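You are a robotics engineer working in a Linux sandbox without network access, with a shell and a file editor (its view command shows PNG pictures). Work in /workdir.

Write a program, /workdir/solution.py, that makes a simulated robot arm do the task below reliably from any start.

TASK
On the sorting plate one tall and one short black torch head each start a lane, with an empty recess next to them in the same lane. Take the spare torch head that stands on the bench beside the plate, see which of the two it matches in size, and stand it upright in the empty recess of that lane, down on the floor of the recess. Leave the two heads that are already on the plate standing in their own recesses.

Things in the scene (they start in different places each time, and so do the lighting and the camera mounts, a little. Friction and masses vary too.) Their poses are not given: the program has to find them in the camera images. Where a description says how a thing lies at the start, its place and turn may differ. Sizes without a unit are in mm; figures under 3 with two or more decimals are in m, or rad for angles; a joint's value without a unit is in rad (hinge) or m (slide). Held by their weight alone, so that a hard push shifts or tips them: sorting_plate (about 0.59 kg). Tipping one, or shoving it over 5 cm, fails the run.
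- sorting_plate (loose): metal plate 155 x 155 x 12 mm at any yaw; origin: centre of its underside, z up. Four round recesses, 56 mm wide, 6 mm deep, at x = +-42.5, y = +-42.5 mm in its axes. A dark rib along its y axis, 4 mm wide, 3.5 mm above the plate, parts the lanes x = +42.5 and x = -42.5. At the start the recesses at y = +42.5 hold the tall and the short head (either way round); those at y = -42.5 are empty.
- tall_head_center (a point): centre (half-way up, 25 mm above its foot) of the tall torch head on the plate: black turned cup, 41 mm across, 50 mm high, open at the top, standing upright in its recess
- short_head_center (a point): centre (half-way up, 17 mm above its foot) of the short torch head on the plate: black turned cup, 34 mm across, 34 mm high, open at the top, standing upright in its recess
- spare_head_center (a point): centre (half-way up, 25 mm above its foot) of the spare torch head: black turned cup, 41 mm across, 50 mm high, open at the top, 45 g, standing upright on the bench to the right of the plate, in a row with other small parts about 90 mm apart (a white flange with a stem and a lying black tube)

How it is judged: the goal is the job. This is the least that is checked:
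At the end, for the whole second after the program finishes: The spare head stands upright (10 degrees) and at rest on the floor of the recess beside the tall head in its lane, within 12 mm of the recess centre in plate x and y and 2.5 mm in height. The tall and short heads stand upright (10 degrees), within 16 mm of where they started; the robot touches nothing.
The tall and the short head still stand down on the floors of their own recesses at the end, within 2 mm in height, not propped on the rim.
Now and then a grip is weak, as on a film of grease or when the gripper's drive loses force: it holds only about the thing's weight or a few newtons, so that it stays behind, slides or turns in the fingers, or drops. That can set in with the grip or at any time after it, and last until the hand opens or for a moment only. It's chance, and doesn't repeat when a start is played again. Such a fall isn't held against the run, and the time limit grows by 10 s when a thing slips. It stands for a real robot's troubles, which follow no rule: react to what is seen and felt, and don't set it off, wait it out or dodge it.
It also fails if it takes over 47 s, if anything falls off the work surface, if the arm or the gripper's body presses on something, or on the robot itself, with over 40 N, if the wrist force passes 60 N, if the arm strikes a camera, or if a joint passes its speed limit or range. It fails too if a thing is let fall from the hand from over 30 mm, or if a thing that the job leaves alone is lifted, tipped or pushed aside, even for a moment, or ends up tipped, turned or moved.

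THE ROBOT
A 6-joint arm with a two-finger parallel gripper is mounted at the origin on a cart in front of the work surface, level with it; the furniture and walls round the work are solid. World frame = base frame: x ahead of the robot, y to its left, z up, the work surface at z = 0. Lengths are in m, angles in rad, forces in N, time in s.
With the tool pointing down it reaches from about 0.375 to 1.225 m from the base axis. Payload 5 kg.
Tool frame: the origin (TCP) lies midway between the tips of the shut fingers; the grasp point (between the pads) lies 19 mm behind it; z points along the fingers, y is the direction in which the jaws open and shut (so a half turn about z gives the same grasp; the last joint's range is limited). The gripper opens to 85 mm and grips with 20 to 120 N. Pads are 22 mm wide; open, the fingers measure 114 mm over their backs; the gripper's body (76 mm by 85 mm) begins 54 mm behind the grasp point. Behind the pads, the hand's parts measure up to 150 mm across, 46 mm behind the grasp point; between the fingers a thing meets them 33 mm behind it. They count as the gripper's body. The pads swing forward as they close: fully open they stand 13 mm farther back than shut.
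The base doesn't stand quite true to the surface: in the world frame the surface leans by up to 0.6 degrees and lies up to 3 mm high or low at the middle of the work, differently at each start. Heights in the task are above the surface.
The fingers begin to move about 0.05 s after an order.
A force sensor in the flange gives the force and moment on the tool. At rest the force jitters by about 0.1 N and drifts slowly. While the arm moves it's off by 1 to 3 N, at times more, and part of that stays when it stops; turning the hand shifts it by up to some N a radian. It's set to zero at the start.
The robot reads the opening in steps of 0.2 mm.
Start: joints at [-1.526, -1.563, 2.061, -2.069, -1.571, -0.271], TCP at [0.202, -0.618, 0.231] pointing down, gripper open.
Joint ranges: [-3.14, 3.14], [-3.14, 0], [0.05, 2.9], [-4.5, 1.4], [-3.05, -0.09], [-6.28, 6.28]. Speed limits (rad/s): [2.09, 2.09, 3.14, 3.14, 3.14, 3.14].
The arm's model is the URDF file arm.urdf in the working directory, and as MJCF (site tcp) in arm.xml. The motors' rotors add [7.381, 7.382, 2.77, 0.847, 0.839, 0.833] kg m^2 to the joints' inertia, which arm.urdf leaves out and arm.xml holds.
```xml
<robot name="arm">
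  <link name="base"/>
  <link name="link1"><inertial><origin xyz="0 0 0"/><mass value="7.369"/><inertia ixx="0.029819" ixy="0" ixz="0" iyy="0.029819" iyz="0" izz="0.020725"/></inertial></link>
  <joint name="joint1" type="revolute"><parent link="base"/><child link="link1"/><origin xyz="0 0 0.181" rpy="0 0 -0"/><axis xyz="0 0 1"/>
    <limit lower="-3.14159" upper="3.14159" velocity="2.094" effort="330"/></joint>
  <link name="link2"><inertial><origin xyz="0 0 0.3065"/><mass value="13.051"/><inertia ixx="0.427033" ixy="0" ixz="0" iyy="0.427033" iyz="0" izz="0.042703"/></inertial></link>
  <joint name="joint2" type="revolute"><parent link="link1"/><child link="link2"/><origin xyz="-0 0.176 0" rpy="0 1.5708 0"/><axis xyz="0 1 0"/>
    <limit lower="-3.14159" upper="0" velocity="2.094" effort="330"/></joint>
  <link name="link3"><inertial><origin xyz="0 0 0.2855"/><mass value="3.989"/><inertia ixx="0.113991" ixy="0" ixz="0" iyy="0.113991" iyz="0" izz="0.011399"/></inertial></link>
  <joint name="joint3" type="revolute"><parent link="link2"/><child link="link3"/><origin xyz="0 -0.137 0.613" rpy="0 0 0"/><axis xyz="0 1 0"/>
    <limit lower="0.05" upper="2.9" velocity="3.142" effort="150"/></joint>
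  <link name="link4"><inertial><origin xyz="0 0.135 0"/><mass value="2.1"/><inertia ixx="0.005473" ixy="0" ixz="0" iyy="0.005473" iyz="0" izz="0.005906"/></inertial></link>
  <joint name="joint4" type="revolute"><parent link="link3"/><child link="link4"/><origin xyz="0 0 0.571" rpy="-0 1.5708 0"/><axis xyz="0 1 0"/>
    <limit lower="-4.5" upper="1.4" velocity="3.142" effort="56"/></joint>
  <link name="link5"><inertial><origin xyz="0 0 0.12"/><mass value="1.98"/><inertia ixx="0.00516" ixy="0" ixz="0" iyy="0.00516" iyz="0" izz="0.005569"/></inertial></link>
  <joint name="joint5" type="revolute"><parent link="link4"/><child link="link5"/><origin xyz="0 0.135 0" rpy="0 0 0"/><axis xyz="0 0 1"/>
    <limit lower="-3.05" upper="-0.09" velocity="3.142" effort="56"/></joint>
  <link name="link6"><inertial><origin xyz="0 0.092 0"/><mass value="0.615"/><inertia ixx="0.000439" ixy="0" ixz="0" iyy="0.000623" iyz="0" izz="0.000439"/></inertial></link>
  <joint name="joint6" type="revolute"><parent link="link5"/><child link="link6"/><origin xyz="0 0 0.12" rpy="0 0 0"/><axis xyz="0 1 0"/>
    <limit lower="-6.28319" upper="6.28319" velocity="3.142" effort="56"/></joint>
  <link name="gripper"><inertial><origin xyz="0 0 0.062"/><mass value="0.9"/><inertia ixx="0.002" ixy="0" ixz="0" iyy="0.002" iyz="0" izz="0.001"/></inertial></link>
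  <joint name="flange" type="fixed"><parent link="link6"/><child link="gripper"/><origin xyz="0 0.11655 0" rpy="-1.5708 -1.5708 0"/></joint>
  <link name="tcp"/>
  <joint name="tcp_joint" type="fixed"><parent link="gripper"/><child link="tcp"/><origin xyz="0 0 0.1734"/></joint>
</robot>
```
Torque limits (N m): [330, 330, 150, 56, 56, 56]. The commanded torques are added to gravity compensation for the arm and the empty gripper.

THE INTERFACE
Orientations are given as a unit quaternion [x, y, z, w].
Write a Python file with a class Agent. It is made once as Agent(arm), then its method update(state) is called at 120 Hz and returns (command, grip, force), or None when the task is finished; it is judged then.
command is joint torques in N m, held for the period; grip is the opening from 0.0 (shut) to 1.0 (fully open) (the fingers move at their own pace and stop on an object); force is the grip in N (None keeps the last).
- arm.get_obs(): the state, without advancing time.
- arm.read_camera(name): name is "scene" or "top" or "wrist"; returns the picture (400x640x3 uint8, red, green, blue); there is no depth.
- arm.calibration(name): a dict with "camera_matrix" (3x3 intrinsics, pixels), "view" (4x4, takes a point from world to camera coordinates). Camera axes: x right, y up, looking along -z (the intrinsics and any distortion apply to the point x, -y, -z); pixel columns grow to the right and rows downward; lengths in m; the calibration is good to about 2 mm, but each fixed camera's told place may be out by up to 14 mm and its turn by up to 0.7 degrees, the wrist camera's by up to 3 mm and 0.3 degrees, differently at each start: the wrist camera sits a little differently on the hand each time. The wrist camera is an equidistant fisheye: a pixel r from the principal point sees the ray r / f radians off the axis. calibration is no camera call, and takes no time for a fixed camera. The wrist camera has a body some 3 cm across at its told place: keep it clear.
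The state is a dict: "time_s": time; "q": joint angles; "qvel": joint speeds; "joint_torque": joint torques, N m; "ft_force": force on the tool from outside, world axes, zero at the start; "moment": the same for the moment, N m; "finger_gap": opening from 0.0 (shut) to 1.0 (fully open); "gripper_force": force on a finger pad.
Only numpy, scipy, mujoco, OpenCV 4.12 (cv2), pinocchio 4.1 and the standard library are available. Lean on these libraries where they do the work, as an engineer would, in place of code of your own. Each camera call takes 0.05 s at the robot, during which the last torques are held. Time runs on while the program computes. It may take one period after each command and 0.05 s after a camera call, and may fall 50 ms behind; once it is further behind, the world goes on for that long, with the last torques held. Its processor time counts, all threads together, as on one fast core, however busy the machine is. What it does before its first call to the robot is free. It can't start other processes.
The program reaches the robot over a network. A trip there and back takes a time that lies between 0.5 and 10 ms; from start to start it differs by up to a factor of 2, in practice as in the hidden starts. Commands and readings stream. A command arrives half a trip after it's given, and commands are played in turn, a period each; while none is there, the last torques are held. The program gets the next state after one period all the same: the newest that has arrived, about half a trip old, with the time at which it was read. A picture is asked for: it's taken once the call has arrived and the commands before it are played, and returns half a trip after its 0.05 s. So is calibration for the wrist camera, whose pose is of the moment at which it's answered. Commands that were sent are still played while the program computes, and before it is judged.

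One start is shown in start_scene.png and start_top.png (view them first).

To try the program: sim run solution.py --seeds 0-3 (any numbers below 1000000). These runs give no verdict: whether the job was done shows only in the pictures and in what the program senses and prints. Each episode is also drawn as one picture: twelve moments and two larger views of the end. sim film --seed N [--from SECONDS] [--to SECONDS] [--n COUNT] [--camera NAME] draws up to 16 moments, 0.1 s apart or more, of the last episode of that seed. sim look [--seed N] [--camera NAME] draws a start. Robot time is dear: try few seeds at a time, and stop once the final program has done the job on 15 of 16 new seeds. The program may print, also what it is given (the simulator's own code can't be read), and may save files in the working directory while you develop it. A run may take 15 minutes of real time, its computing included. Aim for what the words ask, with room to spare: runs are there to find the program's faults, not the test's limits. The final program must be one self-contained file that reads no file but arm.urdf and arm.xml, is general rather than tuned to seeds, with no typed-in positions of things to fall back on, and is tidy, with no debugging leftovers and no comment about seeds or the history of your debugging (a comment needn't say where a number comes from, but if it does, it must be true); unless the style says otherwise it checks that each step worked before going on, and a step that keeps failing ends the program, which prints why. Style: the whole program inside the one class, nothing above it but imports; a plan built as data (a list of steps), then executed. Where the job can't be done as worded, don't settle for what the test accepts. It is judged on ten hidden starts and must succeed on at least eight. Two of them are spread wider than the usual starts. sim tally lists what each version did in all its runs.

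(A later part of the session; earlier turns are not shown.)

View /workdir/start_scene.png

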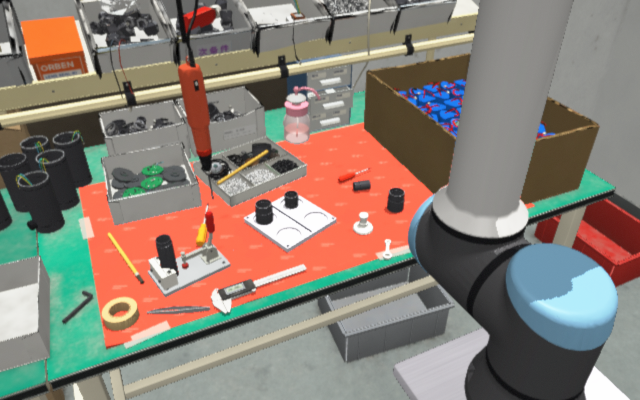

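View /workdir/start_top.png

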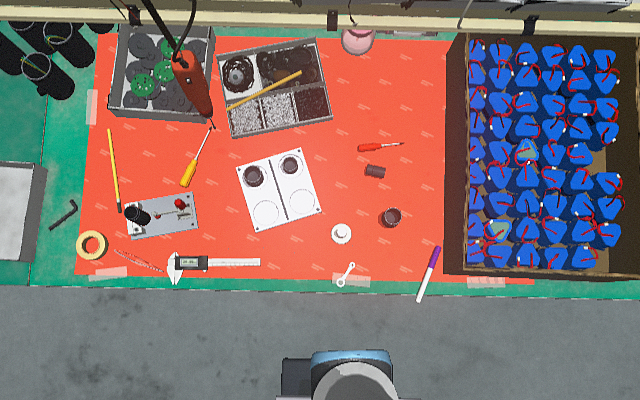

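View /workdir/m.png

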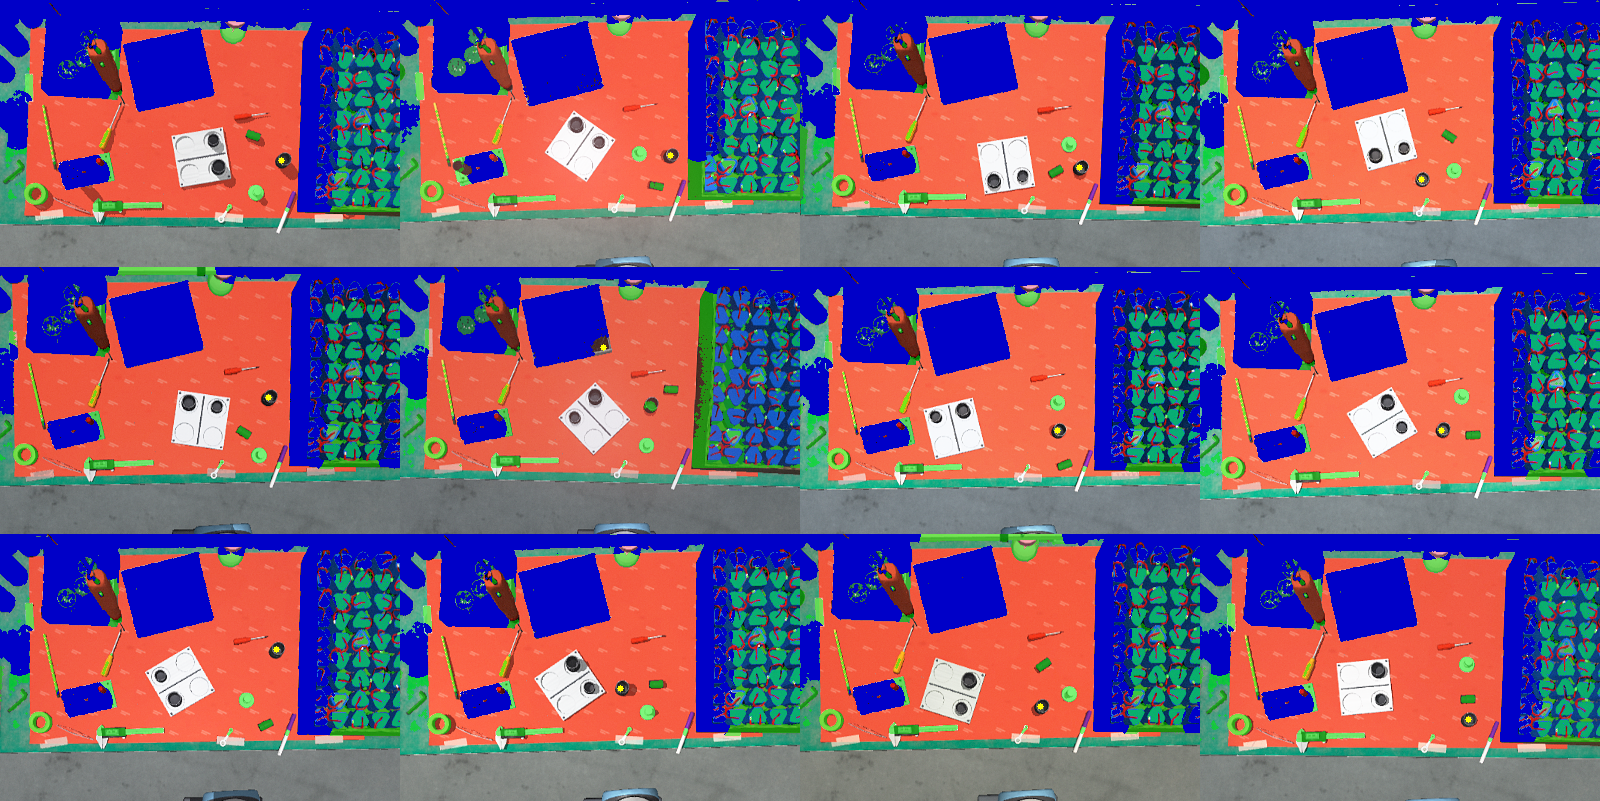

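```bash
cd /workdir; cat > dev/ba.py <<'E'
exec(open('dev/off.py').read().split('for i in list')[0])
from scipy.optimize import least_squares
V=[NS(camera=a.cameras['wrist'],carrier=a.hand_pose(p[2]['q']),image=p[0].astype(np.float32)) for p in P]
cam=a.cameras['wrist'];M0=cam.mount.copy();K0=cam.matrix.copy()
from itertools import product
C=np.array(list(product((-.0775,.0775),(-.0775,.0775),(0,.012))))
def head(x):
    r=np.zeros((4,48,3))
    for i,(rr,z) in enumerate(((x[14],0),(x[15],.025),(x[16],.04),(x[17],.05))):r[i,:,:2]=a.circle(48)*rr;r[i,:,2]=z
    return r+[x[12],x[13],x[18]]
g=np.array([.581,.203,3.248, 0,0,0, 0,0,0, 0,0,0, .487,-.106,.019,.02,.02,.02,0,0])
s=np.array([.02,.02,.1, .005,.005,.005,.005,.005,.005,.03,3,3,.01,.01,.003,.003,.003,.003,.002,.5])
def setc(x):
    cam.mount=a.pose(x[3:6])@M0@a.pose(0,x[6:9]);cam.matrix=K0.copy();cam.matrix[0,0]*=1+x[9];cam.matrix[1,1]*=1+x[9];cam.matrix[:2,2]+=x[10:12]
it=[(k,0) for k in(0,1,11,10)]+[(k,1) for k in range(6)]
def ol(x,k,h):return a.outline(V[k],head(x) if h else a.transform(a.plate_pose(x),C))
u=0*g
for reach in(8,4,3):
    setc(g+u*s);E=[a.edges_near(ol(g+u*s,k,h),V[k].image[...,0]-V[k].image[...,1],reach)[0] for k,h in it]
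    def res(u):
        x=g+u*s;setc(x);o=[]
        for e,(k,h) in zip(E,it):c,n,dd=ol(x,k,h);o.append(((e-c)@n.T-dd).max(1)-x[19])
        return np.concatenate(o+[u*.5])
    f=least_squares(res,u,loss='cauchy',f_scale=.5);u=f.x
print(g+u*s);print([np.median(abs(r)).round(2) for r in f.fun[:640].reshape(10,64)])
x=g+u*s;setc(x)
for k,h in it:
    c,n,dd=o=ol(x,k,h);e=a.edges_near(o,(a.lightness if h else a.redness)(V[k].image),4)[0];print(k,h,np.percentile(((e-c)@n.T-dd).max(1),[10,25,50,75,90]))
im=cv2.imread('pics/look_7.png')[...,::-1];print(im[183,372:396:2],im[150,435:465:3])
cv2.imwrite('m.png',cv2.resize(np.hstack([P[5][0][215:355,240:370],P[8][0][160:300,440:570]])[...,::-1].astype(np.float32)**.6*9,None,fx=7,fy=7,interpolation=cv2.INTER_CUBIC))
E
python3 dev/ba.py
```

View /workdir/m.png

```text
[ 0.5816  0.204   3.2495  0.0013 -0.0009  0.0103 -0.0012 -0.0042  0.0005 -0.0057 -2.2717  0.7396  0.4854 -0.1061  0.0193  0.0201  0.0194  0.019  -0.0053  0.4178]
[np.float64(0.19), np.float64(0.49), np.float64(0.35), np.float64(0.61), np.float64(0.21), np.float64(0.16), np.float64(0.16), np.float64(0.18), np.float64(0.32), np.float64(0.33)]
0 0 [0.   0.25 0.5  0.75 0.75]
1 0 [-0.25  0.    0.5   0.75  1.25]
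11 0 [-0.25  0.25  0.25  0.75  1.  ]
10 0 [-0.5 -0.   0.5  1.5  2. ]
0 1 [-0.5   -0.25  -0.     0.     0.425]
1 1 [-0.5  -0.5   0.    0.25  0.5 ]
2 1 [-1.675  -1.2444 -0.7495  0.      0.25  ]
3 1 [-2.25  -1.99  -0.5    0.25   0.675]
4 1 [-2.    -1.75  -0.     0.5    0.675]
5 1 [-2.925  -1.8125  0.      0.75    1.    ]
[[245 100  77]
 [ 50  27  30]
 [ 79  52  48]
 [106  82  88]
 [110  87  92]
 [115  95  99]
 [108  88  93]
 [111  95  99]
 [ 87  57  56]
 [ 74  34  37]
 [118 126 136]
 [242 101  75]] [[234  97  74]
 [233  96  69]
 [255 102  76]
 [ 76  44  44]
 [ 75  46  38]
 [ 75  43  42]
 [ 76  47  41]
 [ 69  44  38]
 [ 74  50  46]
 [ 98  75  57]]
[ WARN:0@5.618] global loadsave.cpp:1063 imwrite_ Unsupported depth image for selected encoder is fallbacked to CV_8U.
```

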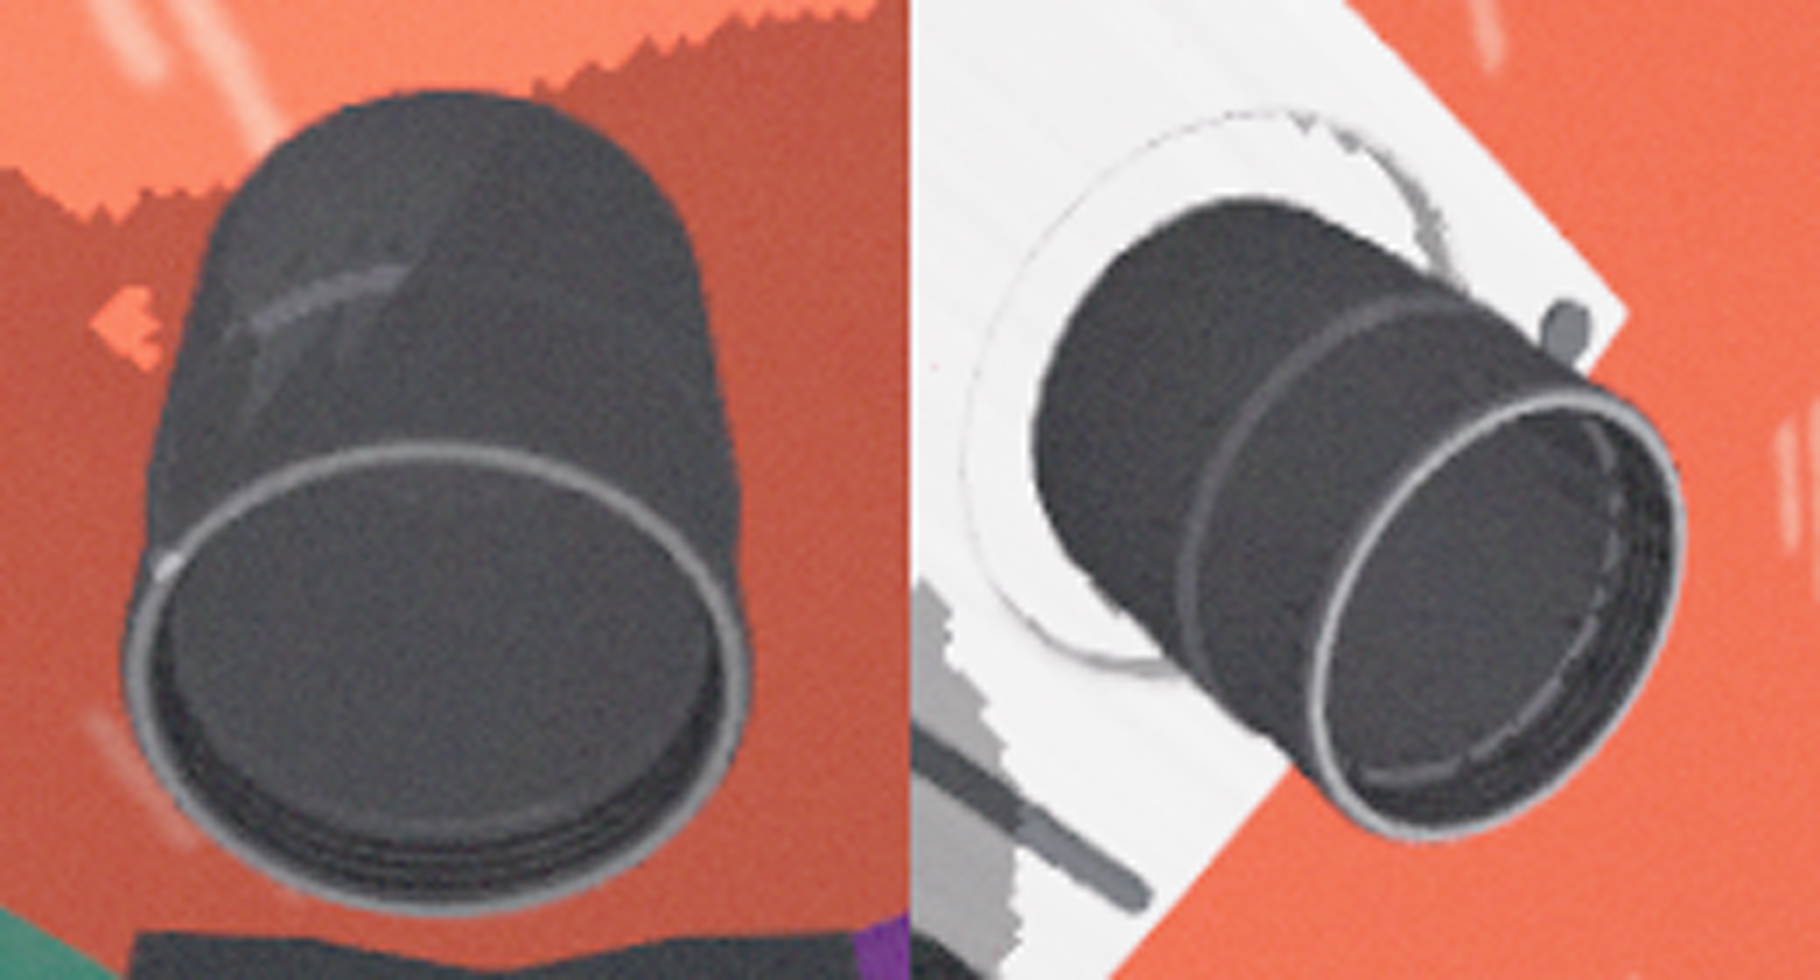

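```bash
cd /workdir; python3 - <<'E'
s=open('dev/ba.py').read()
s=s.replace(".02,.02,.02,0,0])",".02,.02,.02,0,0, 0,0,0,0])").replace(".003,.002,.5])",".003,.0001,.5, .02,.01,.01,.05])")
s=s.replace("def ol(x,k,h):return a.outline(V[k],head(x) if h else a.transform(a.plate_pose(x),C))","""pr=a.project
def proj(v,p):
    u=(pr(v,p)-cam.matrix[:2,2]);return cam.matrix[:2,2]+u*(1+cam.k*(u**2).sum(-1,keepdims=True)/311**2)
a.project=proj
def ol(x,k,h):
    p=head(x) if h else a.transform(a.plate_pose(x),C*[1+x[20],1+x[20],1])
    p[...,2]+=(p[...,:2]-[.58,.1])@x[21:23]
    return a.outline(V[k],p)""").replace("def setc(x):\n","def setc(x):\n    cam.k=x[23]\n")
s=s[:s.index("im=cv2.imread('pics/look_7")]+"""
O=[]
for (k,h),e in list(zip(it,E))[:4]:
    c=ol(x,k,h)[0].astype(int);im=cv2.resize(P[k][0][c[1]-120:c[1]+120,c[0]-120:c[0]+120,::-1],None,fx=4,fy=4,interpolation=cv2.INTER_CUBIC)
    cc,n,dd=ol(x,k,h);r=((e-cc)@n.T-dd).max(1)
    for p,rr in zip(e,r):
        q=tuple(((p-c+120.5)*4).astype(int).tolist());cv2.circle(im,q,2,(255,0,0),-1);cv2.putText(im,'%.1f'%rr,q,0,.45,(0,90,0))
    O.append(im)
cv2.imwrite('m.png',np.vstack([np.hstack(O[:2]),np.hstack(O[2:])]))
"""
open('dev/ba.py','w').write(s)
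E
python3 dev/ba.py
```

View /workdir/m.png

```text
[ 0.5814  0.204   3.2483  0.0025 -0.0011  0.0059 -0.002  -0.0026  0.0008 -0.0007 -1.908   0.6386  0.4853 -0.1059  0.02    0.0205  0.0198  0.0193  0.     -0.0169  0.012   0.0039  0.0104 -0.0019]
[np.float64(0.25), np.float64(0.29), np.float64(0.29), np.float64(0.74), np.float64(0.18), np.float64(0.06), np.float64(0.23), np.float64(0.12), np.float64(0.13), np.float64(0.24)]
0 0 [-0.5  -0.25  0.    0.25  0.25]
1 0 [-0.5  -0.5  -0.    0.25  0.5 ]
11 0 [-0.5    -0.25   -0.25    0.3125  0.75  ]
10 0 [-1.    -0.5    0.125  1.625  2.25 ]
0 1 [-0.75 -0.5  -0.25 -0.25 -0.  ]
1 1 [-0.75 -0.75 -0.25 -0.    0.  ]
2 1 [-1.925 -1.5   -1.125 -0.5   -0.25 ]
3 1 [-2.75   -2.5    -1.25   -0.1875  0.    ]
4 1 [-2.5   -2.25  -0.375 -0.     0.   ]
5 1 [-2.75   -1.8125 -0.25    0.25    0.5   ]
```

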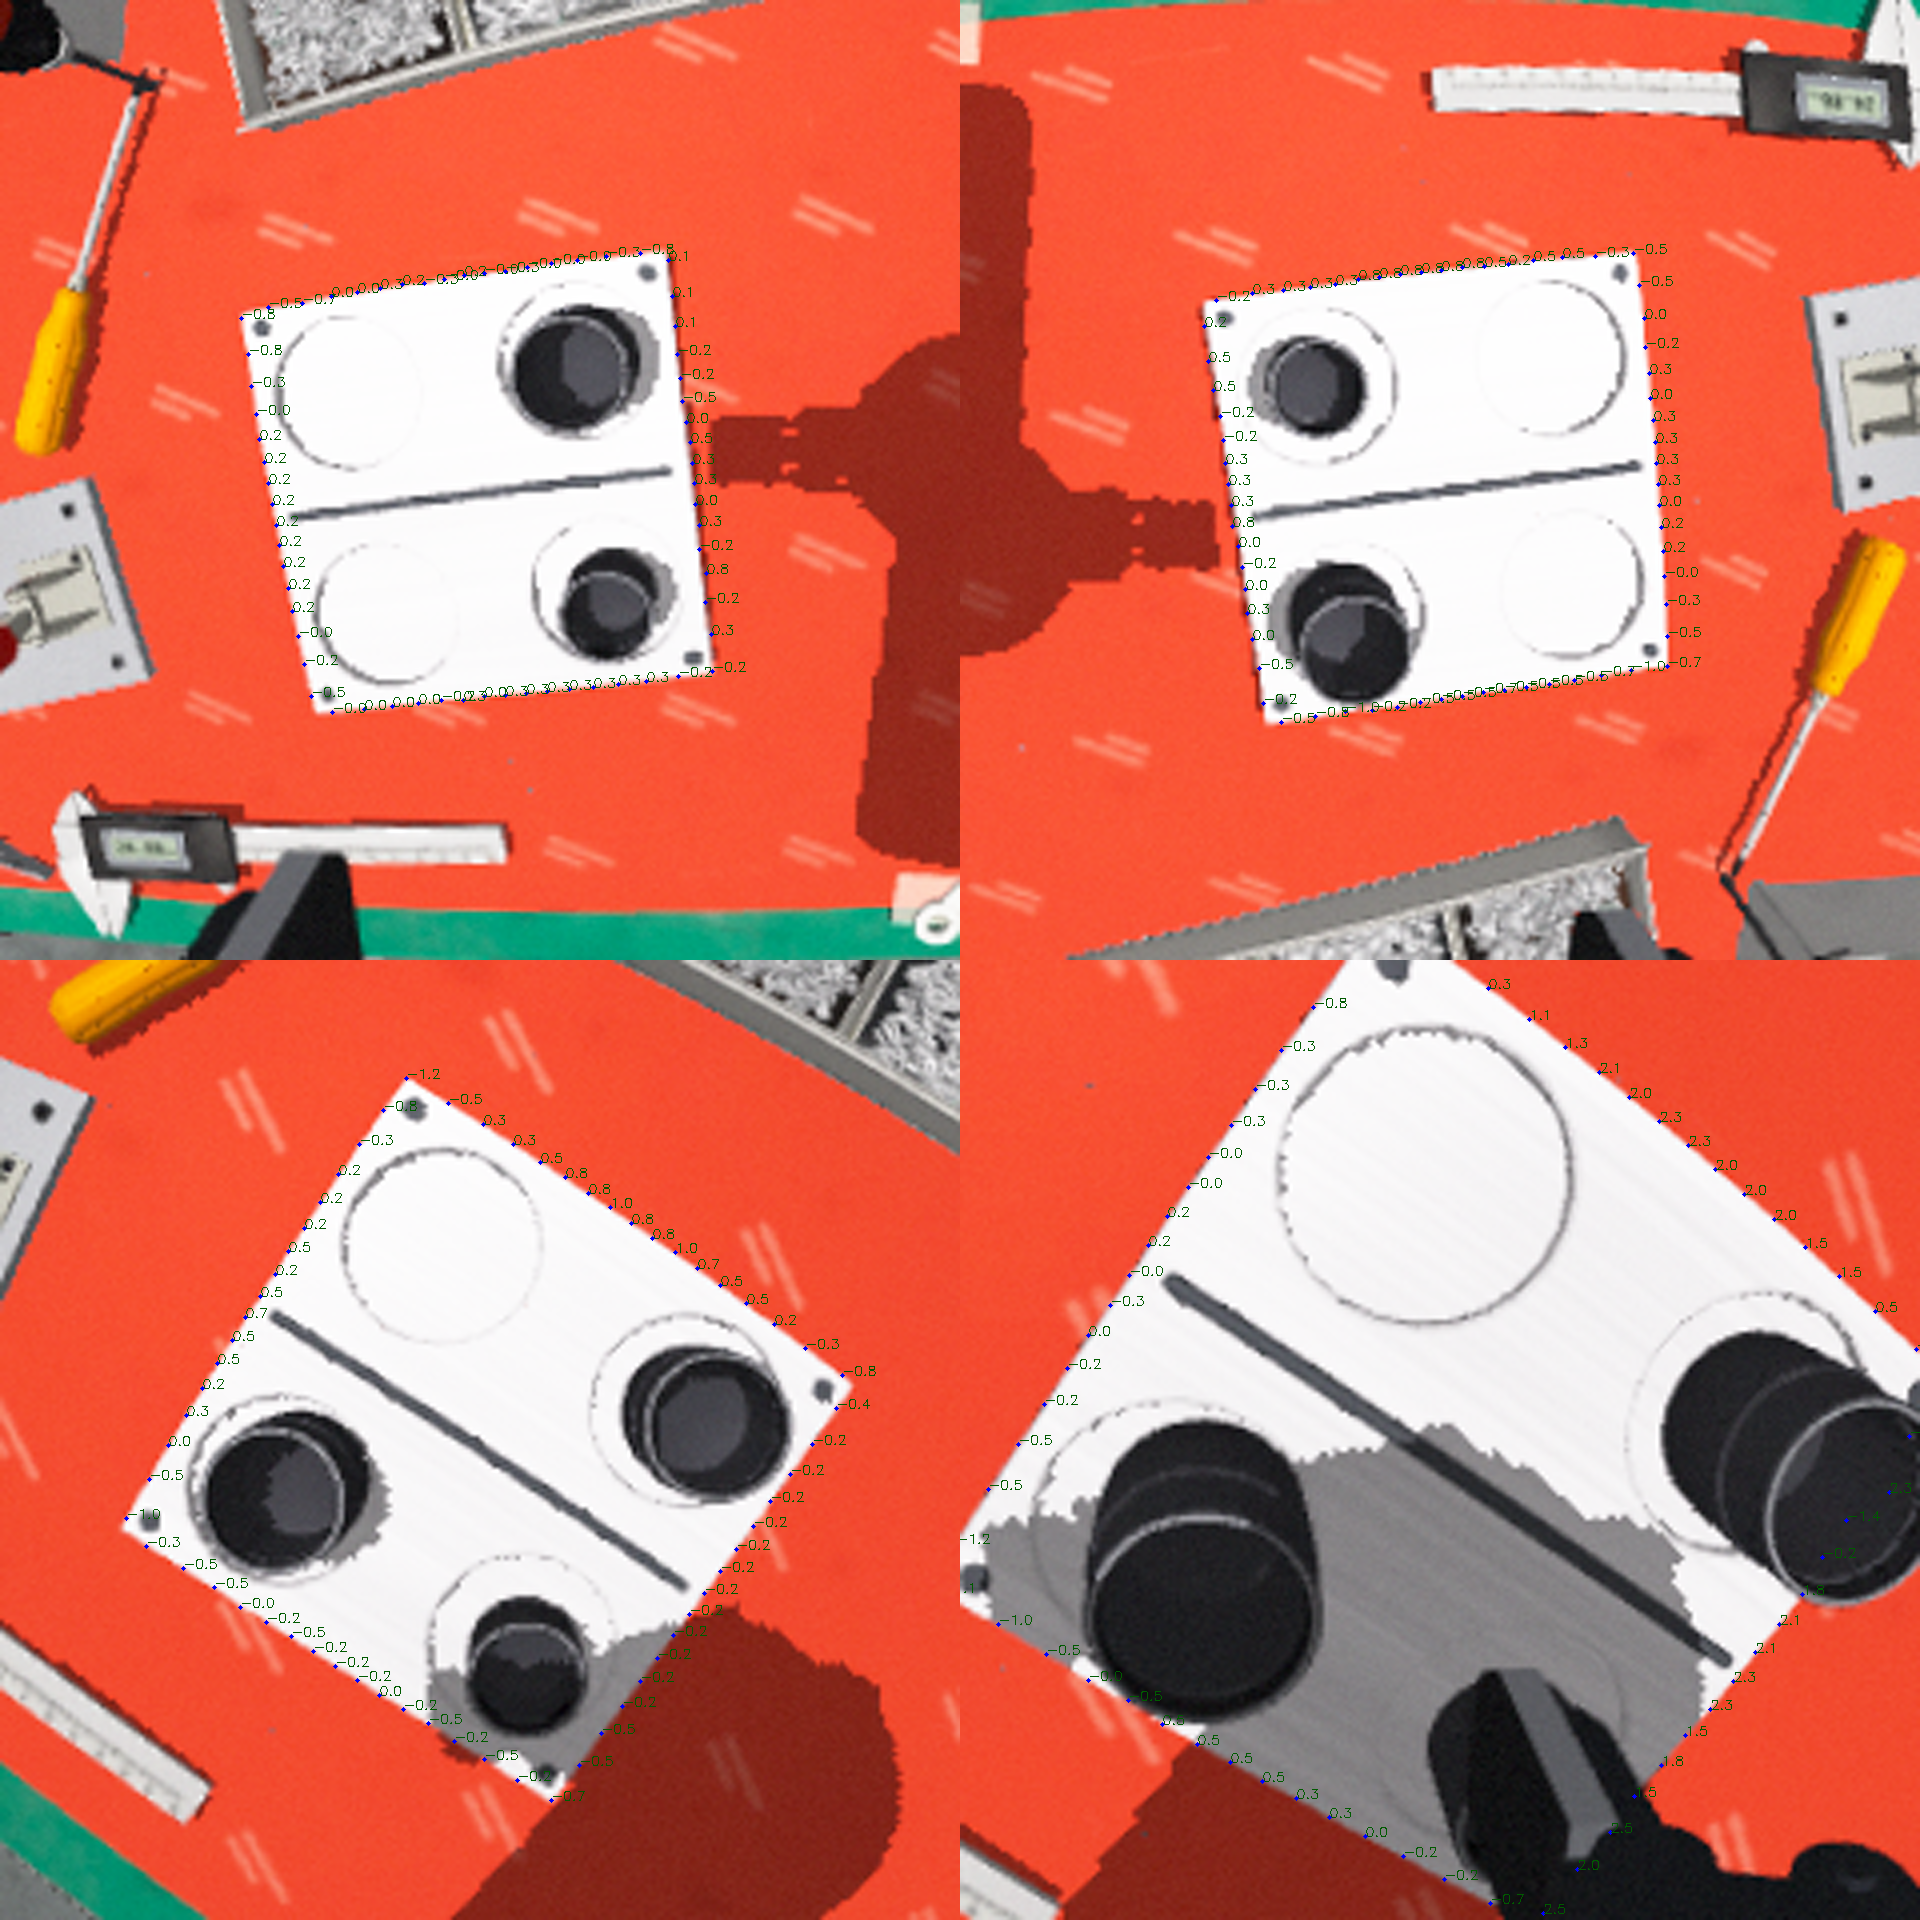

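```bash
cd /workdir; cat > dev/ed.py <<'E'
def edit(*pairs):
    s=open('solution.py').read()
    for a,b in pairs:
        assert s.count(a)==1,(s.count(a),a)
        s=s.replace(a,b)
    open('solution.py','w').write(s)
def between(a,b):
    s=open('solution.py').read();i=s.index(a);return s[i:s.index(b,i)]
E
PYTHONPATH=dev python3 - <<'E'
from ed import *
edit(
(between('    def head_rings','    # ------------------------------------------------------------------ cameras'),'''    def head_rings(self, pose, size):
        """Points round the foot, the shoulder and the slightly narrower rim of a head."""
        rings = np.zeros((3, 32, 3))
        rings[..., :2] = np.multiply.outer([0.98, 1.0, 0.94], self.circle(32)) * size[0] / 2
        rings[..., 2] = np.array([[-0.5], [0.1], [0.5]]) * size[1]
        return self.transform(pose, rings)

'''),
('''        """Log of the red channel, in which both mat and plate are much lighter than a head."""
        return np.log(image[..., 0] + 20)''','''        """Much higher on both mat and plate, lit or shaded, than on a head."""
        return np.log(image[..., 0] + 40) + cls.redness(image)'''),
('''    @staticmethod
    def lightness(image):''','''    @classmethod
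    def lightness(cls, image):'''),
(between('        sides = (-self.PLATE_HALF','    def fit_size'),'''        square = self.circle(32) / np.abs(self.circle(32)).max(1, keepdims=True) * self.PLATE_HALF
        border = np.vstack([np.insert(square, 2, z, axis=1) for z in (0, self.PLATE_TOP)])
        camera = self.cameras["wrist"]

        def corrected(values):
            return camera.mount @ self.pose(values[3:6], [*values[6:], 0])

        def body(values, view):
            as_seen = view.carrier @ camera.mount @ np.linalg.inv(view.carrier @ corrected(values))
            return self.transform(as_seen @ self.plate_pose(values), border)

        spread = np.append([0.02, 0.02, 0.2], calibrate * np.array([0.003, 0.003, 0.005, 0.006, 0.006]))
        values, quality = self.fit_outline(body, np.append(self.plate, np.zeros(5)), spread, self.redness)
        self.require(quality > 0.6, "the plate's outline does not fit the picture")
        self.plate, camera.mount = values[:3], corrected(values)

'''),
('self.head_rings(pose, self.size)[1:]','self.head_rings(pose, self.size)[-1:]'),
('foot, rim = (self','foot, _, rim = (self'),
('mat = self.redness(bench) > 0.25','mat = self.redness(bench) > self.MAT_REDNESS'),
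('''        score *= share(mat | (self.plate_distance(self.grid) < 0.005), ring) > 0.55
        peaks = (score == ndimage.maximum_filter(score, 15)) & (score > 0.6)''','''        score -= 0.7 * share(~mat & (self.plate_distance(self.grid) > 0.005), ring)
        score = cv2.blur(score, (2, 2))
        peaks = (score == ndimage.maximum_filter(score, 15)) & (score > 0.5)'''),
('(redness > 0.25).astype','(redness > self.MAT_REDNESS).astype'),
('things = (np.abs(redness) < 0.22) | (redness < -0.9)','things = np.abs(redness) < self.MAT_REDNESS'),
('    CELL = 0.003\n','    CELL = 0.003\n    MAT_REDNESS = 0.3\n'),
('"""Rough pose of the head that is nearest to the spare\'s last known place."""','"""Rough pose of the clearest head that is not one of the two starting the lanes."""'),
)
E
sed -i 's/^        return self.grid\[peaks\]/        return self.grid[peaks]/' solution.py
sed -i "s/^from solution import Agent/exec(open('solution.py').read().replace('        return self.grid[peaks]','        print(\"   scores\",np.sort(score[peaks])[::-1],self.grid[peaks][np.argsort(-score[peaks])].round(2).tolist());return self.grid[peaks]'))/" dev/off.py; python3 dev/off.py
```

View /workdir/m.png

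```text
   scores [0.9867 0.9539 0.7828 0.5442 0.5375] [[0.57, -0.15], [0.55, 0.05], [0.63, 0.06], [0.54, 0.5], [0.77, 0.39]]
11 [0.577 0.094 3.351] [array([ 0.571, -0.146])] 5 0.37349783000000003
   scores [0.98   0.9697 0.6218 0.5463 0.5056] [[0.68, 0.17], [0.58, -0.11], [0.63, 0.11], [0.79, 0.42], [0.48, -0.18]]
10 [0.61   0.16   4.0841] [array([ 0.583, -0.107]), array([ 0.478, -0.179])] 5 0.35984107799999987
   scores [0.9939 0.9677 0.6379 0.5502 0.5178] [[0.55, -0.14], [0.51, 0.12], [0.52, 0.04], [0.57, 0.48], [0.8, 0.37]]
9 [0.556  0.082  1.7802] [array([ 0.547, -0.137])] 5 0.3408194879999997
   scores [0.978  0.9581 0.6653 0.5465 0.5239 0.5044] [[0.58, 0.18], [0.51, 0.04], [0.61, 0.09], [0.78, 0.4], [0.54, 0.51], [0.47, -0.2]]
8 [0.631 0.142 1.885] [array([0.514, 0.037]), array([ 0.469, -0.197])] 6 0.3432773390000001
   scores [1.     0.9682 0.7632 0.5445 0.5429 0.5155 0.5155] [[0.66, -0.1], [0.64, 0.14], [0.63, 0.05], [0.57, 0.53], [0.81, 0.43], [0.48, -0.18], [0.77, 0.31]]
7 [0.592  0.097  4.6077] [array([ 0.658, -0.104]), array([ 0.481, -0.185])] 7 0.37336865500000016
   scores [0.9908 0.9513 0.7004 0.553  0.5113] [[0.66, 0.12], [0.64, -0.05], [0.6, 0.18], [0.81, 0.39], [0.58, 0.51]]
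6 [0.595  0.115  5.4454] [array([ 0.637, -0.05 ])] 5 0.34428177500000023
   scores [0.9682 0.9621 0.6891 0.5315 0.5196] [[0.56, -0.07], [0.62, 0.21], [0.6, 0.29], [0.78, 0.39], [0.55, 0.5]]
5 [0.565  0.238  4.9218] [array([ 0.559, -0.071])] 5 0.37652368299999983
   scores [0.9964 0.9763 0.6541 0.5526 0.5511] [[0.57, -0.03], [0.64, 0.14], [0.57, 0.1], [0.76, 0.41], [0.53, 0.51]]
4 [0.583  0.151  3.6652] [array([ 0.565, -0.026])] 5 0.3182344239999999
   scores [0.9931 0.9636 0.6995 0.5959 0.5372 0.5067] [[0.7, -0.12], [0.56, 0.18], [0.63, 0.22], [0.56, 0.49], [0.8, 0.39], [0.48, -0.21]]
3 [0.607  0.16   0.5236] [array([ 0.7  , -0.125]), array([ 0.481, -0.209])] 6 0.38156373200000004
   scores [0.9939 0.9851 0.8528 0.5501 0.5487] [[0.59, 0.04], [0.66, 0.18], [0.59, 0.13], [0.56, 0.5], [0.79, 0.4]]
2 [0.595  0.19   3.7699] [array([0.589, 0.037])] 5 0.3502181999999996
   scores [0.9898 0.976  0.8077 0.5646 0.5431] [[0.61, 0.19], [0.54, -0.02], [0.53, 0.22], [0.57, 0.51], [0.81, 0.41]]
1 [0.58   0.241  2.8274] [array([ 0.535, -0.02 ])] 5 0.3695183859999993
   scores [0.99   0.9877 0.8575 0.5635 0.5428] [[0.5, -0.1], [0.64, 0.17], [0.55, 0.16], [0.55, 0.49], [0.79, 0.38]]
0 [0.589  0.202  3.2463] [array([ 0.496, -0.104])] 5 0.3432489580000002
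   fit (array([ 0.581 ,  0.2032,  3.2484, -0.0001, -0.0046,  0.0075,  0.0008,  0.0016]), np.float64(1.0)) 0.102
   fit (array([0.6276, 0.163 , 0.7331]), np.float64(0.90625)) 0.048
   fit (array([ 0.5424,  0.1544, -0.1779]), np.float64(0.90625)) 0.050
[namespace(xy=array([0.6276, 0.163 ]), size=array([0.0391, 0.0457]), lane=-1), namespace(xy=array([0.5424, 0.1544]), size=array([0.0328, 0.0312]), lane=1)] [array([0.6278, 0.1655]), array([0.5433, 0.1564])]
   scores [1.     0.9939 0.6859 0.6252 0.5394] [[0.64, 0.17], [0.49, -0.1], [0.55, 0.16], [0.77, -0.05], [0.54, 0.54]]
[ 0.49  -0.104  0.025]
   fit (array([ 0.4854, -0.1064,  0.0191, -0.0072,  0.0142]), np.float64(0.9947916666666666)) 0.106
   fit (array([ 0.4853, -0.1066,  0.0185,  0.    ,  0.    ]), np.float64(0.9947916666666666)) 0.076
   fit (array([ 0.4866, -0.1052,  0.8442]), np.float64(0.9583333333333334)) 0.050
namespace(xy=array([ 0.4866, -0.1052]), size=array([0.0399, 0.0475]))
   fit (array([ 0.4855, -0.1079,  0.0103, -0.0124,  0.0046]), np.float64(0.96875)) 0.043
   fit (array([ 0.4854, -0.1084,  0.0085,  0.    ,  0.    ]), np.float64(0.984375)) 0.028
   fit (array([ 0.486 , -0.1063,  0.0195, -0.0095,  0.003 ]), np.float64(0.953125)) 0.044
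   fit (array([ 0.4859, -0.1066,  0.0187,  0.    ,  0.    ]), np.float64(0.96875)) 0.037
   fit (array([ 0.4857, -0.1064,  0.0201, -0.0056,  0.0187]), np.float64(1.0)) 0.033
   fit (array([ 0.4852, -0.1067,  0.0188,  0.    ,  0.    ]), np.float64(1.0)) 0.031
   fit (array([ 0.4855, -0.1066,  0.0196, -0.0015,  0.0125]), np.float64(1.0)) 0.036
   fit (array([ 0.4853, -0.1068,  0.0193,  0.    ,  0.    ]), np.float64(1.0)) 0.039
0.08703869599999958 [[ 0.866   0.5     0.      0.4853]
 [ 0.5    -0.866   0.     -0.1066]
 [ 0.      0.     -1.      0.0085]
 [ 0.      0.      0.      1.    ]] [[ 0.      1.      0.      0.6188]
 [ 1.     -0.      0.      0.25  ]
 [ 0.      0.     -1.      0.021 ]
 [ 0.      0.      0.      1.    ]] [[ 0.4853 -0.1066]
 [ 0.479  -0.0237]
 [ 0.4713  0.0425]
 [ 0.4644  0.0945]
 [ 0.4608  0.1346]
 [ 0.4626  0.165 ]
 [ 0.4724  0.1882]
 [ 0.4923  0.2064]
 [ 0.5248  0.222 ]
 [ 0.5721  0.2373]] 0.026
namespace(edge=np.float64(7.5), rim=np.float64(0.0), rim_strength=np.float32(19.945557))
namespace(edge=np.float64(7.0), rim=np.float64(8.5), rim_strength=np.float32(26.504883))
namespace(edge=np.float64(7.0), rim=np.float64(0.0), rim_strength=np.float32(19.258972))
namespace(edge=np.float64(6.0), rim=np.float64(5.5), rim_strength=np.float32(16.798157))
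   fit (array([0.5813, 0.2035, 3.2504, 0.    , 0.    , 0.    , 0.    , 0.    ]), np.float64(1.0)) 0.034
   scores [0.9903 0.9775 0.9769 0.7085 0.5665] [[0.54, 0.15], [0.63, 0.17], [0.55, 0.24], [0.52, 0.01], [0.51, 0.54]]
   fit (array([ 0.5404,  0.2382,  0.0252, -0.0041,  0.0333]), np.float64(0.7890625)) 0.064
   fit (array([0.5398, 0.2379, 0.0239, 0.    , 0.    ]), np.float64(0.75)) 0.069
   fit (array([ 0.5426,  0.2418,  0.0332, -0.2944,  0.0176]), np.float64(0.375)) 0.077
   fit (array([0.5426, 0.2358, 0.0164, 0.0238, 0.1294]), np.float64(0.2734375)) 0.091
   fit (array([ 0.5522,  0.2415,  0.0406, -0.3025, -0.2609]), np.float64(0.3828125)) 0.078
   fit (array([ 0.5424,  0.2405,  0.0253, -0.0718,  0.1903]), np.float64(0.3125)) 0.110
[[1.     0.     0.     0.5398]
 [0.     1.     0.     0.2379]
 [0.     0.     1.     0.0239]
 [0.     0.     0.     1.    ]] [0.5344 0.2411]
```

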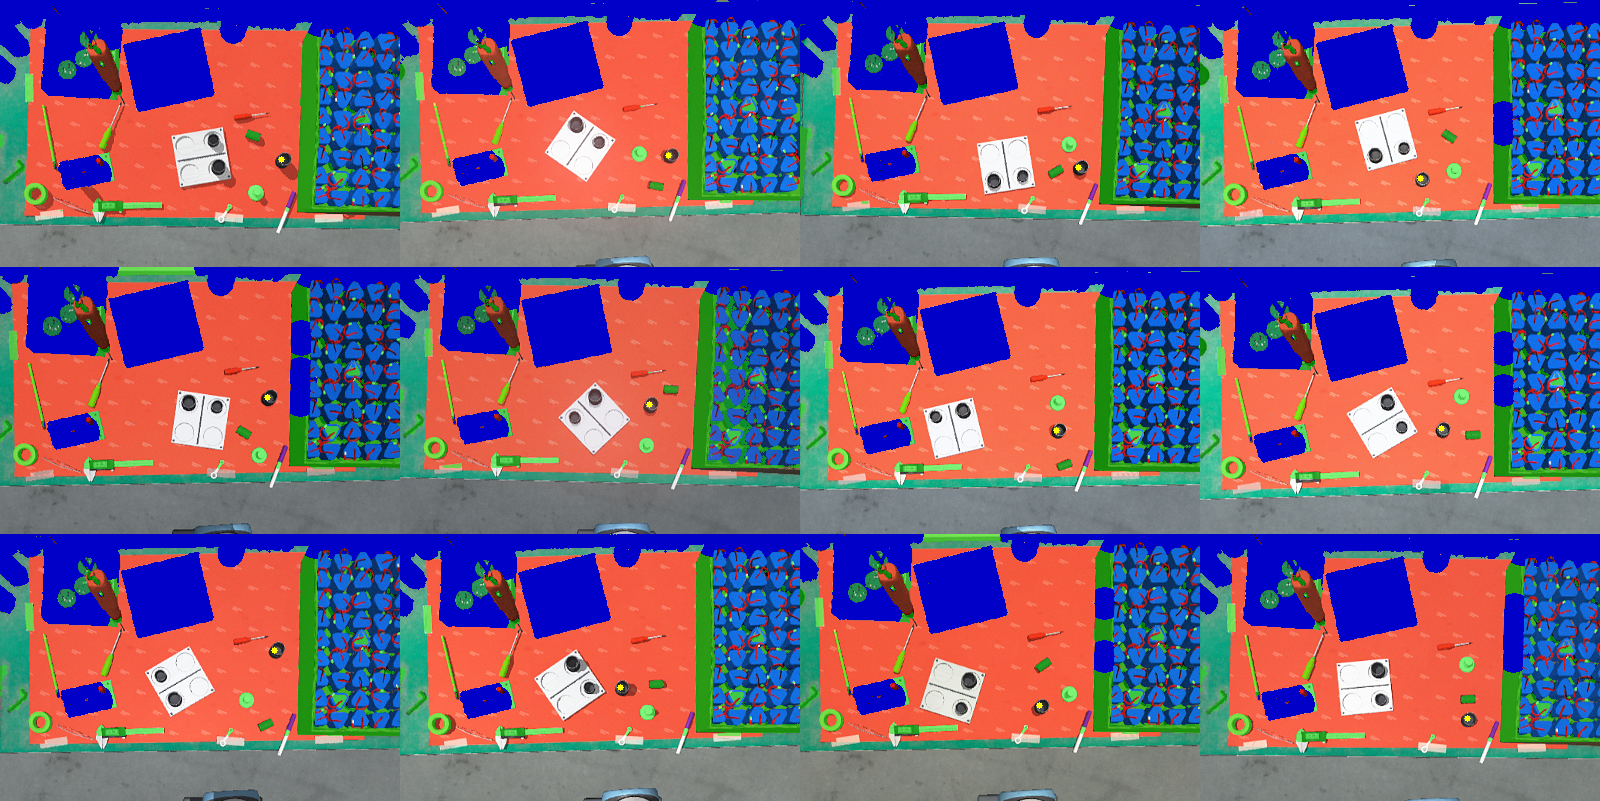

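```bash
cd /workdir; PYTHONPATH=dev python3 - <<'E'
from ed import *
edit(
(between('        redness = self.redness(self.bench_map','        things &= self.plate_distance'),'''        mat = self.redness(self.bench_map(view, self.PLATE_TOP)) > self.MAT_REDNESS
        open_mat = cv2.morphologyEx(mat.astype(np.uint8), cv2.MORPH_OPEN, self.disc(0.02))
        things = ~mat & (self.grid[..., 0] > self.grid[open_mat > 0, 0].min() + 0.015)
'''),
('return camera.mount @ self.pose(values[3:6], [*values[6:], 0])','return self.pose([*values[4:6], 0]) @ camera.mount @ self.pose(0, [*values[6:], 0])'),
('return self.transform(as_seen @ self.plate_pose(values), border)','''bloom = 1 + values[3]  # the bright plate looks a little larger than it is
            return self.transform(as_seen @ self.plate_pose(values), border * bloom)'''),
('np.append([0.02, 0.02, 0.2], calibrate * np.array([0.003, 0.003, 0.005, 0.006, 0.006]))','np.append([0.02, 0.02, 0.2, 0.02], calibrate * np.array([0.002, 0.002, 0.005, 0.005]))'),
('(score > 0.5)','(score > 0.65)'),
(between('        def fit(height, turn','    def rim_brightness'),'''        def fit(height, turn, freedom):
            def pose(values):
                return self.pose(values[:3], turn) @ self.pose(0, [*values[3:], 0])

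            values, quality = self.fit_outline(
                lambda values, _: self.head_rings(pose(values), self.size),
                [*xy, height, 0, 0], [0.015, 0.015, 0.005, freedom, freedom], self.lightness)
            # What the head rests on gives its height better than the pictures do.
            return SimpleNamespace(pose=self.at_height(pose(values), height), quality=quality)

        standing = self.size[1] / 2 + at_plate * self.RECESS_FLOOR
        best = fit(standing + 0.004, [0, 0, 0], 0.3)
        if best.pose[2, 2] > np.cos(self.UPRIGHT_TILT):
            best = fit(standing, [0, 0, 0], 0.0)
        if best.quality < 0.7 or best.pose[2, 2] < 0.9:
            lying = self.size[0] / 2 + at_plate * self.PLATE_TOP
            fits = [fit(lying, [*axis * np.pi / 2, 0], [0.4, 0.4][0]) for axis in self.circle(8)[:4]]
            best = max(best, *fits, key=lambda result: result.quality)
        self.require(best.quality > 0.55, "the spare head's outline does not fit the pictures")
        if best.pose[2, 2] > 0.7:
            return best.pose
        return max(best.pose, best.pose @ self.pose(0, [np.pi, 0, 0]), key=self.rim_brightness)

'''.replace('[0.4, 0.4][0]','0.4')),
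('    RECESS_FLOOR = 0.006\n','    RECESS_FLOOR = 0.006\n    UPRIGHT_TILT = np.radians(5)\n'),
('tilt = np.degrees(np.arccos(min(self.spare[2, 2], 1.0)))','upright = self.spare[2, 2] > np.cos(self.UPRIGHT_TILT)'),
('''finding = f"the spare head is {1000 * offset:.1f} mm from the recess centre, tilted {tilt:.0f} degrees"''','''finding = f"the spare is {'upright' if upright else 'tilted'}, {1000 * offset:.1f} mm from the recess centre"'''),
('offset < self.RECESS_RADIUS - self.size[0] / 2 + 0.001 and tilt < 5','upright and offset < self.RECESS_RADIUS - self.size[0] / 2'),
('        rows = np.arange(-14.0, 14.1, 0.5)\n','''        rim = rim[(rim[:, 1] < rim[:, 1].mean()) == (foot[:, 1].mean() < rim[:, 1].mean())]
        rows = np.arange(-20.0, 20.1, 0.5)
'''),
)
E
python3 dev/off.py | tail -n +25
cat > dev/log.py <<'E'

import pickle, time
Base=Agent
class Agent(Base):
    def __init__(s,arm):
        s.L=[];s.pics=[];s.M=[]
        for n in 'survey measure_plate locate_spare match_lane plan_transfer grasp carry seat set_down release review check_result'.split():
            setattr(s,n,s.wrap(n,getattr(s,n)))
        super().__init__(arm)
        s.cal={n:(c.matrix.copy(),c.mount.copy()) for n,c in s.cameras.items()}
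        s.id='%d'%(s.cal['top'][0][0,0]*1000%100000);s.T=[];s.Q=[]
    def wrap(s,n,f):
        def g():
            s.T.append('%s %.1f'%(n[:6],s.now()));s.cur=n
            yield from f()
            if n=='locate_spare':print(' spare',s.spare[:3,3].round(4),s.spare[:3,2].round(2),'plate',s.plate.round(4))
            if n=='plan_transfer':
                t=s.transfer;print(' yaws',[round(np.degrees(np.arctan2(p[1,0],p[0,0]))) for p in(t.pick,t.place)],'h',t.height,'len %.2f'%np.linalg.norm(np.diff(t.route,axis=0),axis=1).sum())
            if n=='seat':print(' touch dz %.1f'%(1e3*(s.hand_pose(s.q_ref)[2,3]-s.transfer.place[2,3])))
        return g
    def fit_outline(s,*a):
        r=super().fit_outline(*a);s.Q.append('%.2f'%r[1]+('(z%.0f t%.1f)'%(1e3*r[0][2],np.degrees(np.hypot(*r[0][3:]))) if len(r[0])==5 and a[2][3] else ''));return r
    def held_marks(s,v):
        m=super().held_marks(v);s.M.append((s.now(),m.edge,m.rim,m.rim_strength));return m
    def take_picture(s,n):
        v=super().take_picture(n);s.pics.append((s.now(),s.cur,n,v.carrier,v.image.astype(np.uint8)));return v
    def update(s,st):
        r=super().update(st);s.L.append((st,s.cur))
        if r is None:
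            print(' '+', '.join(s.T));print(' Q',*s.Q)
            if s.M:M=np.array(s.M);print(' marks first',M[0,1:].round(1),'min',M[:,1:].min(0).round(1),'max',M[:,1:].max(0).round(1))
            print(' id',s.id);pickle.dump((s.cal,s.L,s.pics,s.M),open('log_%s.pkl'%s.id,'wb'))
        return r
E
```

View /workdir/m.png

```text
   fit (array([0.5808, 0.2048, 3.2485, 0.019 , 0.0031, 0.0001, 0.0018, 0.0013]), np.float64(1.0)) 0.083
   fit (array([0.6282, 0.1638, 0.8239]), np.float64(0.90625)) 0.038
   fit (array([ 0.5416,  0.1551, -0.1123]), np.float64(0.90625)) 0.037
[namespace(xy=array([0.6282, 0.1638]), size=array([0.0398, 0.0472]), lane=-1), namespace(xy=array([0.5416, 0.1551]), size=array([0.0332, 0.0322]), lane=1)] [array([0.6276, 0.167 ]), array([0.5431, 0.158 ])]
   scores [1.     0.977  0.7386] [[0.64, 0.17], [0.49, -0.11], [0.55, 0.16]]
[ 0.487 -0.11   0.025]
   fit (array([ 0.4851, -0.1069,  0.0246,  0.0111, -0.006 ]), np.float64(1.0)) 0.070
   fit (array([ 0.4852, -0.1068,  0.0248,  0.    ,  0.    ]), np.float64(1.0)) 0.062
   fit (array([ 0.4853, -0.1067,  1.0065]), np.float64(1.0)) 0.054
namespace(xy=array([ 0.4853, -0.1067]), size=array([0.041 , 0.0501]))
   fit (array([ 0.4856, -0.1066,  0.0188, -0.0105,  0.0046]), np.float64(0.96875)) 0.041
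   fit (array([ 0.4855, -0.1069,  0.0175,  0.    ,  0.    ]), np.float64(0.96875)) 0.030
   fit (array([ 0.486 , -0.1051,  0.0278, -0.0077,  0.0029]), np.float64(0.953125)) 0.036
   fit (array([ 0.486 , -0.1054,  0.0272,  0.    ,  0.    ]), np.float64(0.96875)) 0.028
   fit (array([ 0.4866, -0.1057,  0.0282, -0.0032,  0.0141]), np.float64(1.0)) 0.033
   fit (array([ 0.4862, -0.1061,  0.0272,  0.    ,  0.    ]), np.float64(1.0)) 0.028
   fit (array([ 0.4865, -0.1059,  0.028 , -0.0009,  0.0105]), np.float64(0.984375)) 0.038
   fit (array([ 0.4862, -0.1061,  0.0277,  0.    ,  0.    ]), np.float64(1.0)) 0.034
0.08865497300000058 [[ 0.866   0.5     0.      0.4852]
 [ 0.5    -0.866   0.     -0.1068]
 [ 0.      0.     -1.      0.015 ]
 [ 0.      0.      0.      1.    ]] [[ 0.      1.      0.      0.6186]
 [ 1.     -0.      0.      0.2516]
 [ 0.      0.     -1.      0.021 ]
 [ 0.      0.      0.      1.    ]] [[ 0.4852 -0.1068]
 [ 0.4789 -0.0238]
 [ 0.4712  0.0427]
 [ 0.4643  0.0949]
 [ 0.4606  0.1351]
 [ 0.4625  0.1657]
 [ 0.4722  0.1891]
 [ 0.4922  0.2075]
 [ 0.5246  0.2233]
 [ 0.5719  0.2387]] 0.026
namespace(edge=np.float64(11.0), rim=np.float64(17.5), rim_strength=np.float32(30.550781))
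namespace(edge=np.float64(11.0), rim=np.float64(17.5), rim_strength=np.float32(32.92993))
namespace(edge=np.float64(11.0), rim=np.float64(17.5), rim_strength=np.float32(26.05664))
namespace(edge=np.float64(9.5), rim=np.float64(13.0), rim_strength=np.float32(26.09668))
   fit (array([0.5817, 0.204 , 3.2485, 0.018 , 0.    , 0.    , 0.    , 0.    ]), np.float64(1.0)) 0.041
   scores [0.9974 0.9826 0.9821 0.7022] [[0.54, 0.15], [0.54, 0.25], [0.64, 0.16], [0.52, 0.0]]
   fit (array([ 0.5415,  0.2389,  0.0336, -0.0029,  0.0363]), np.float64(0.796875)) 0.064
   fit (array([0.5409, 0.2387, 0.0324, 0.    , 0.    ]), np.float64(0.7578125)) 0.075
[[1.     0.     0.     0.5409]
 [0.     1.     0.     0.2387]
 [0.     0.     1.     0.031 ]
 [0.     0.     0.     1.    ]] [0.5349 0.2418]
```

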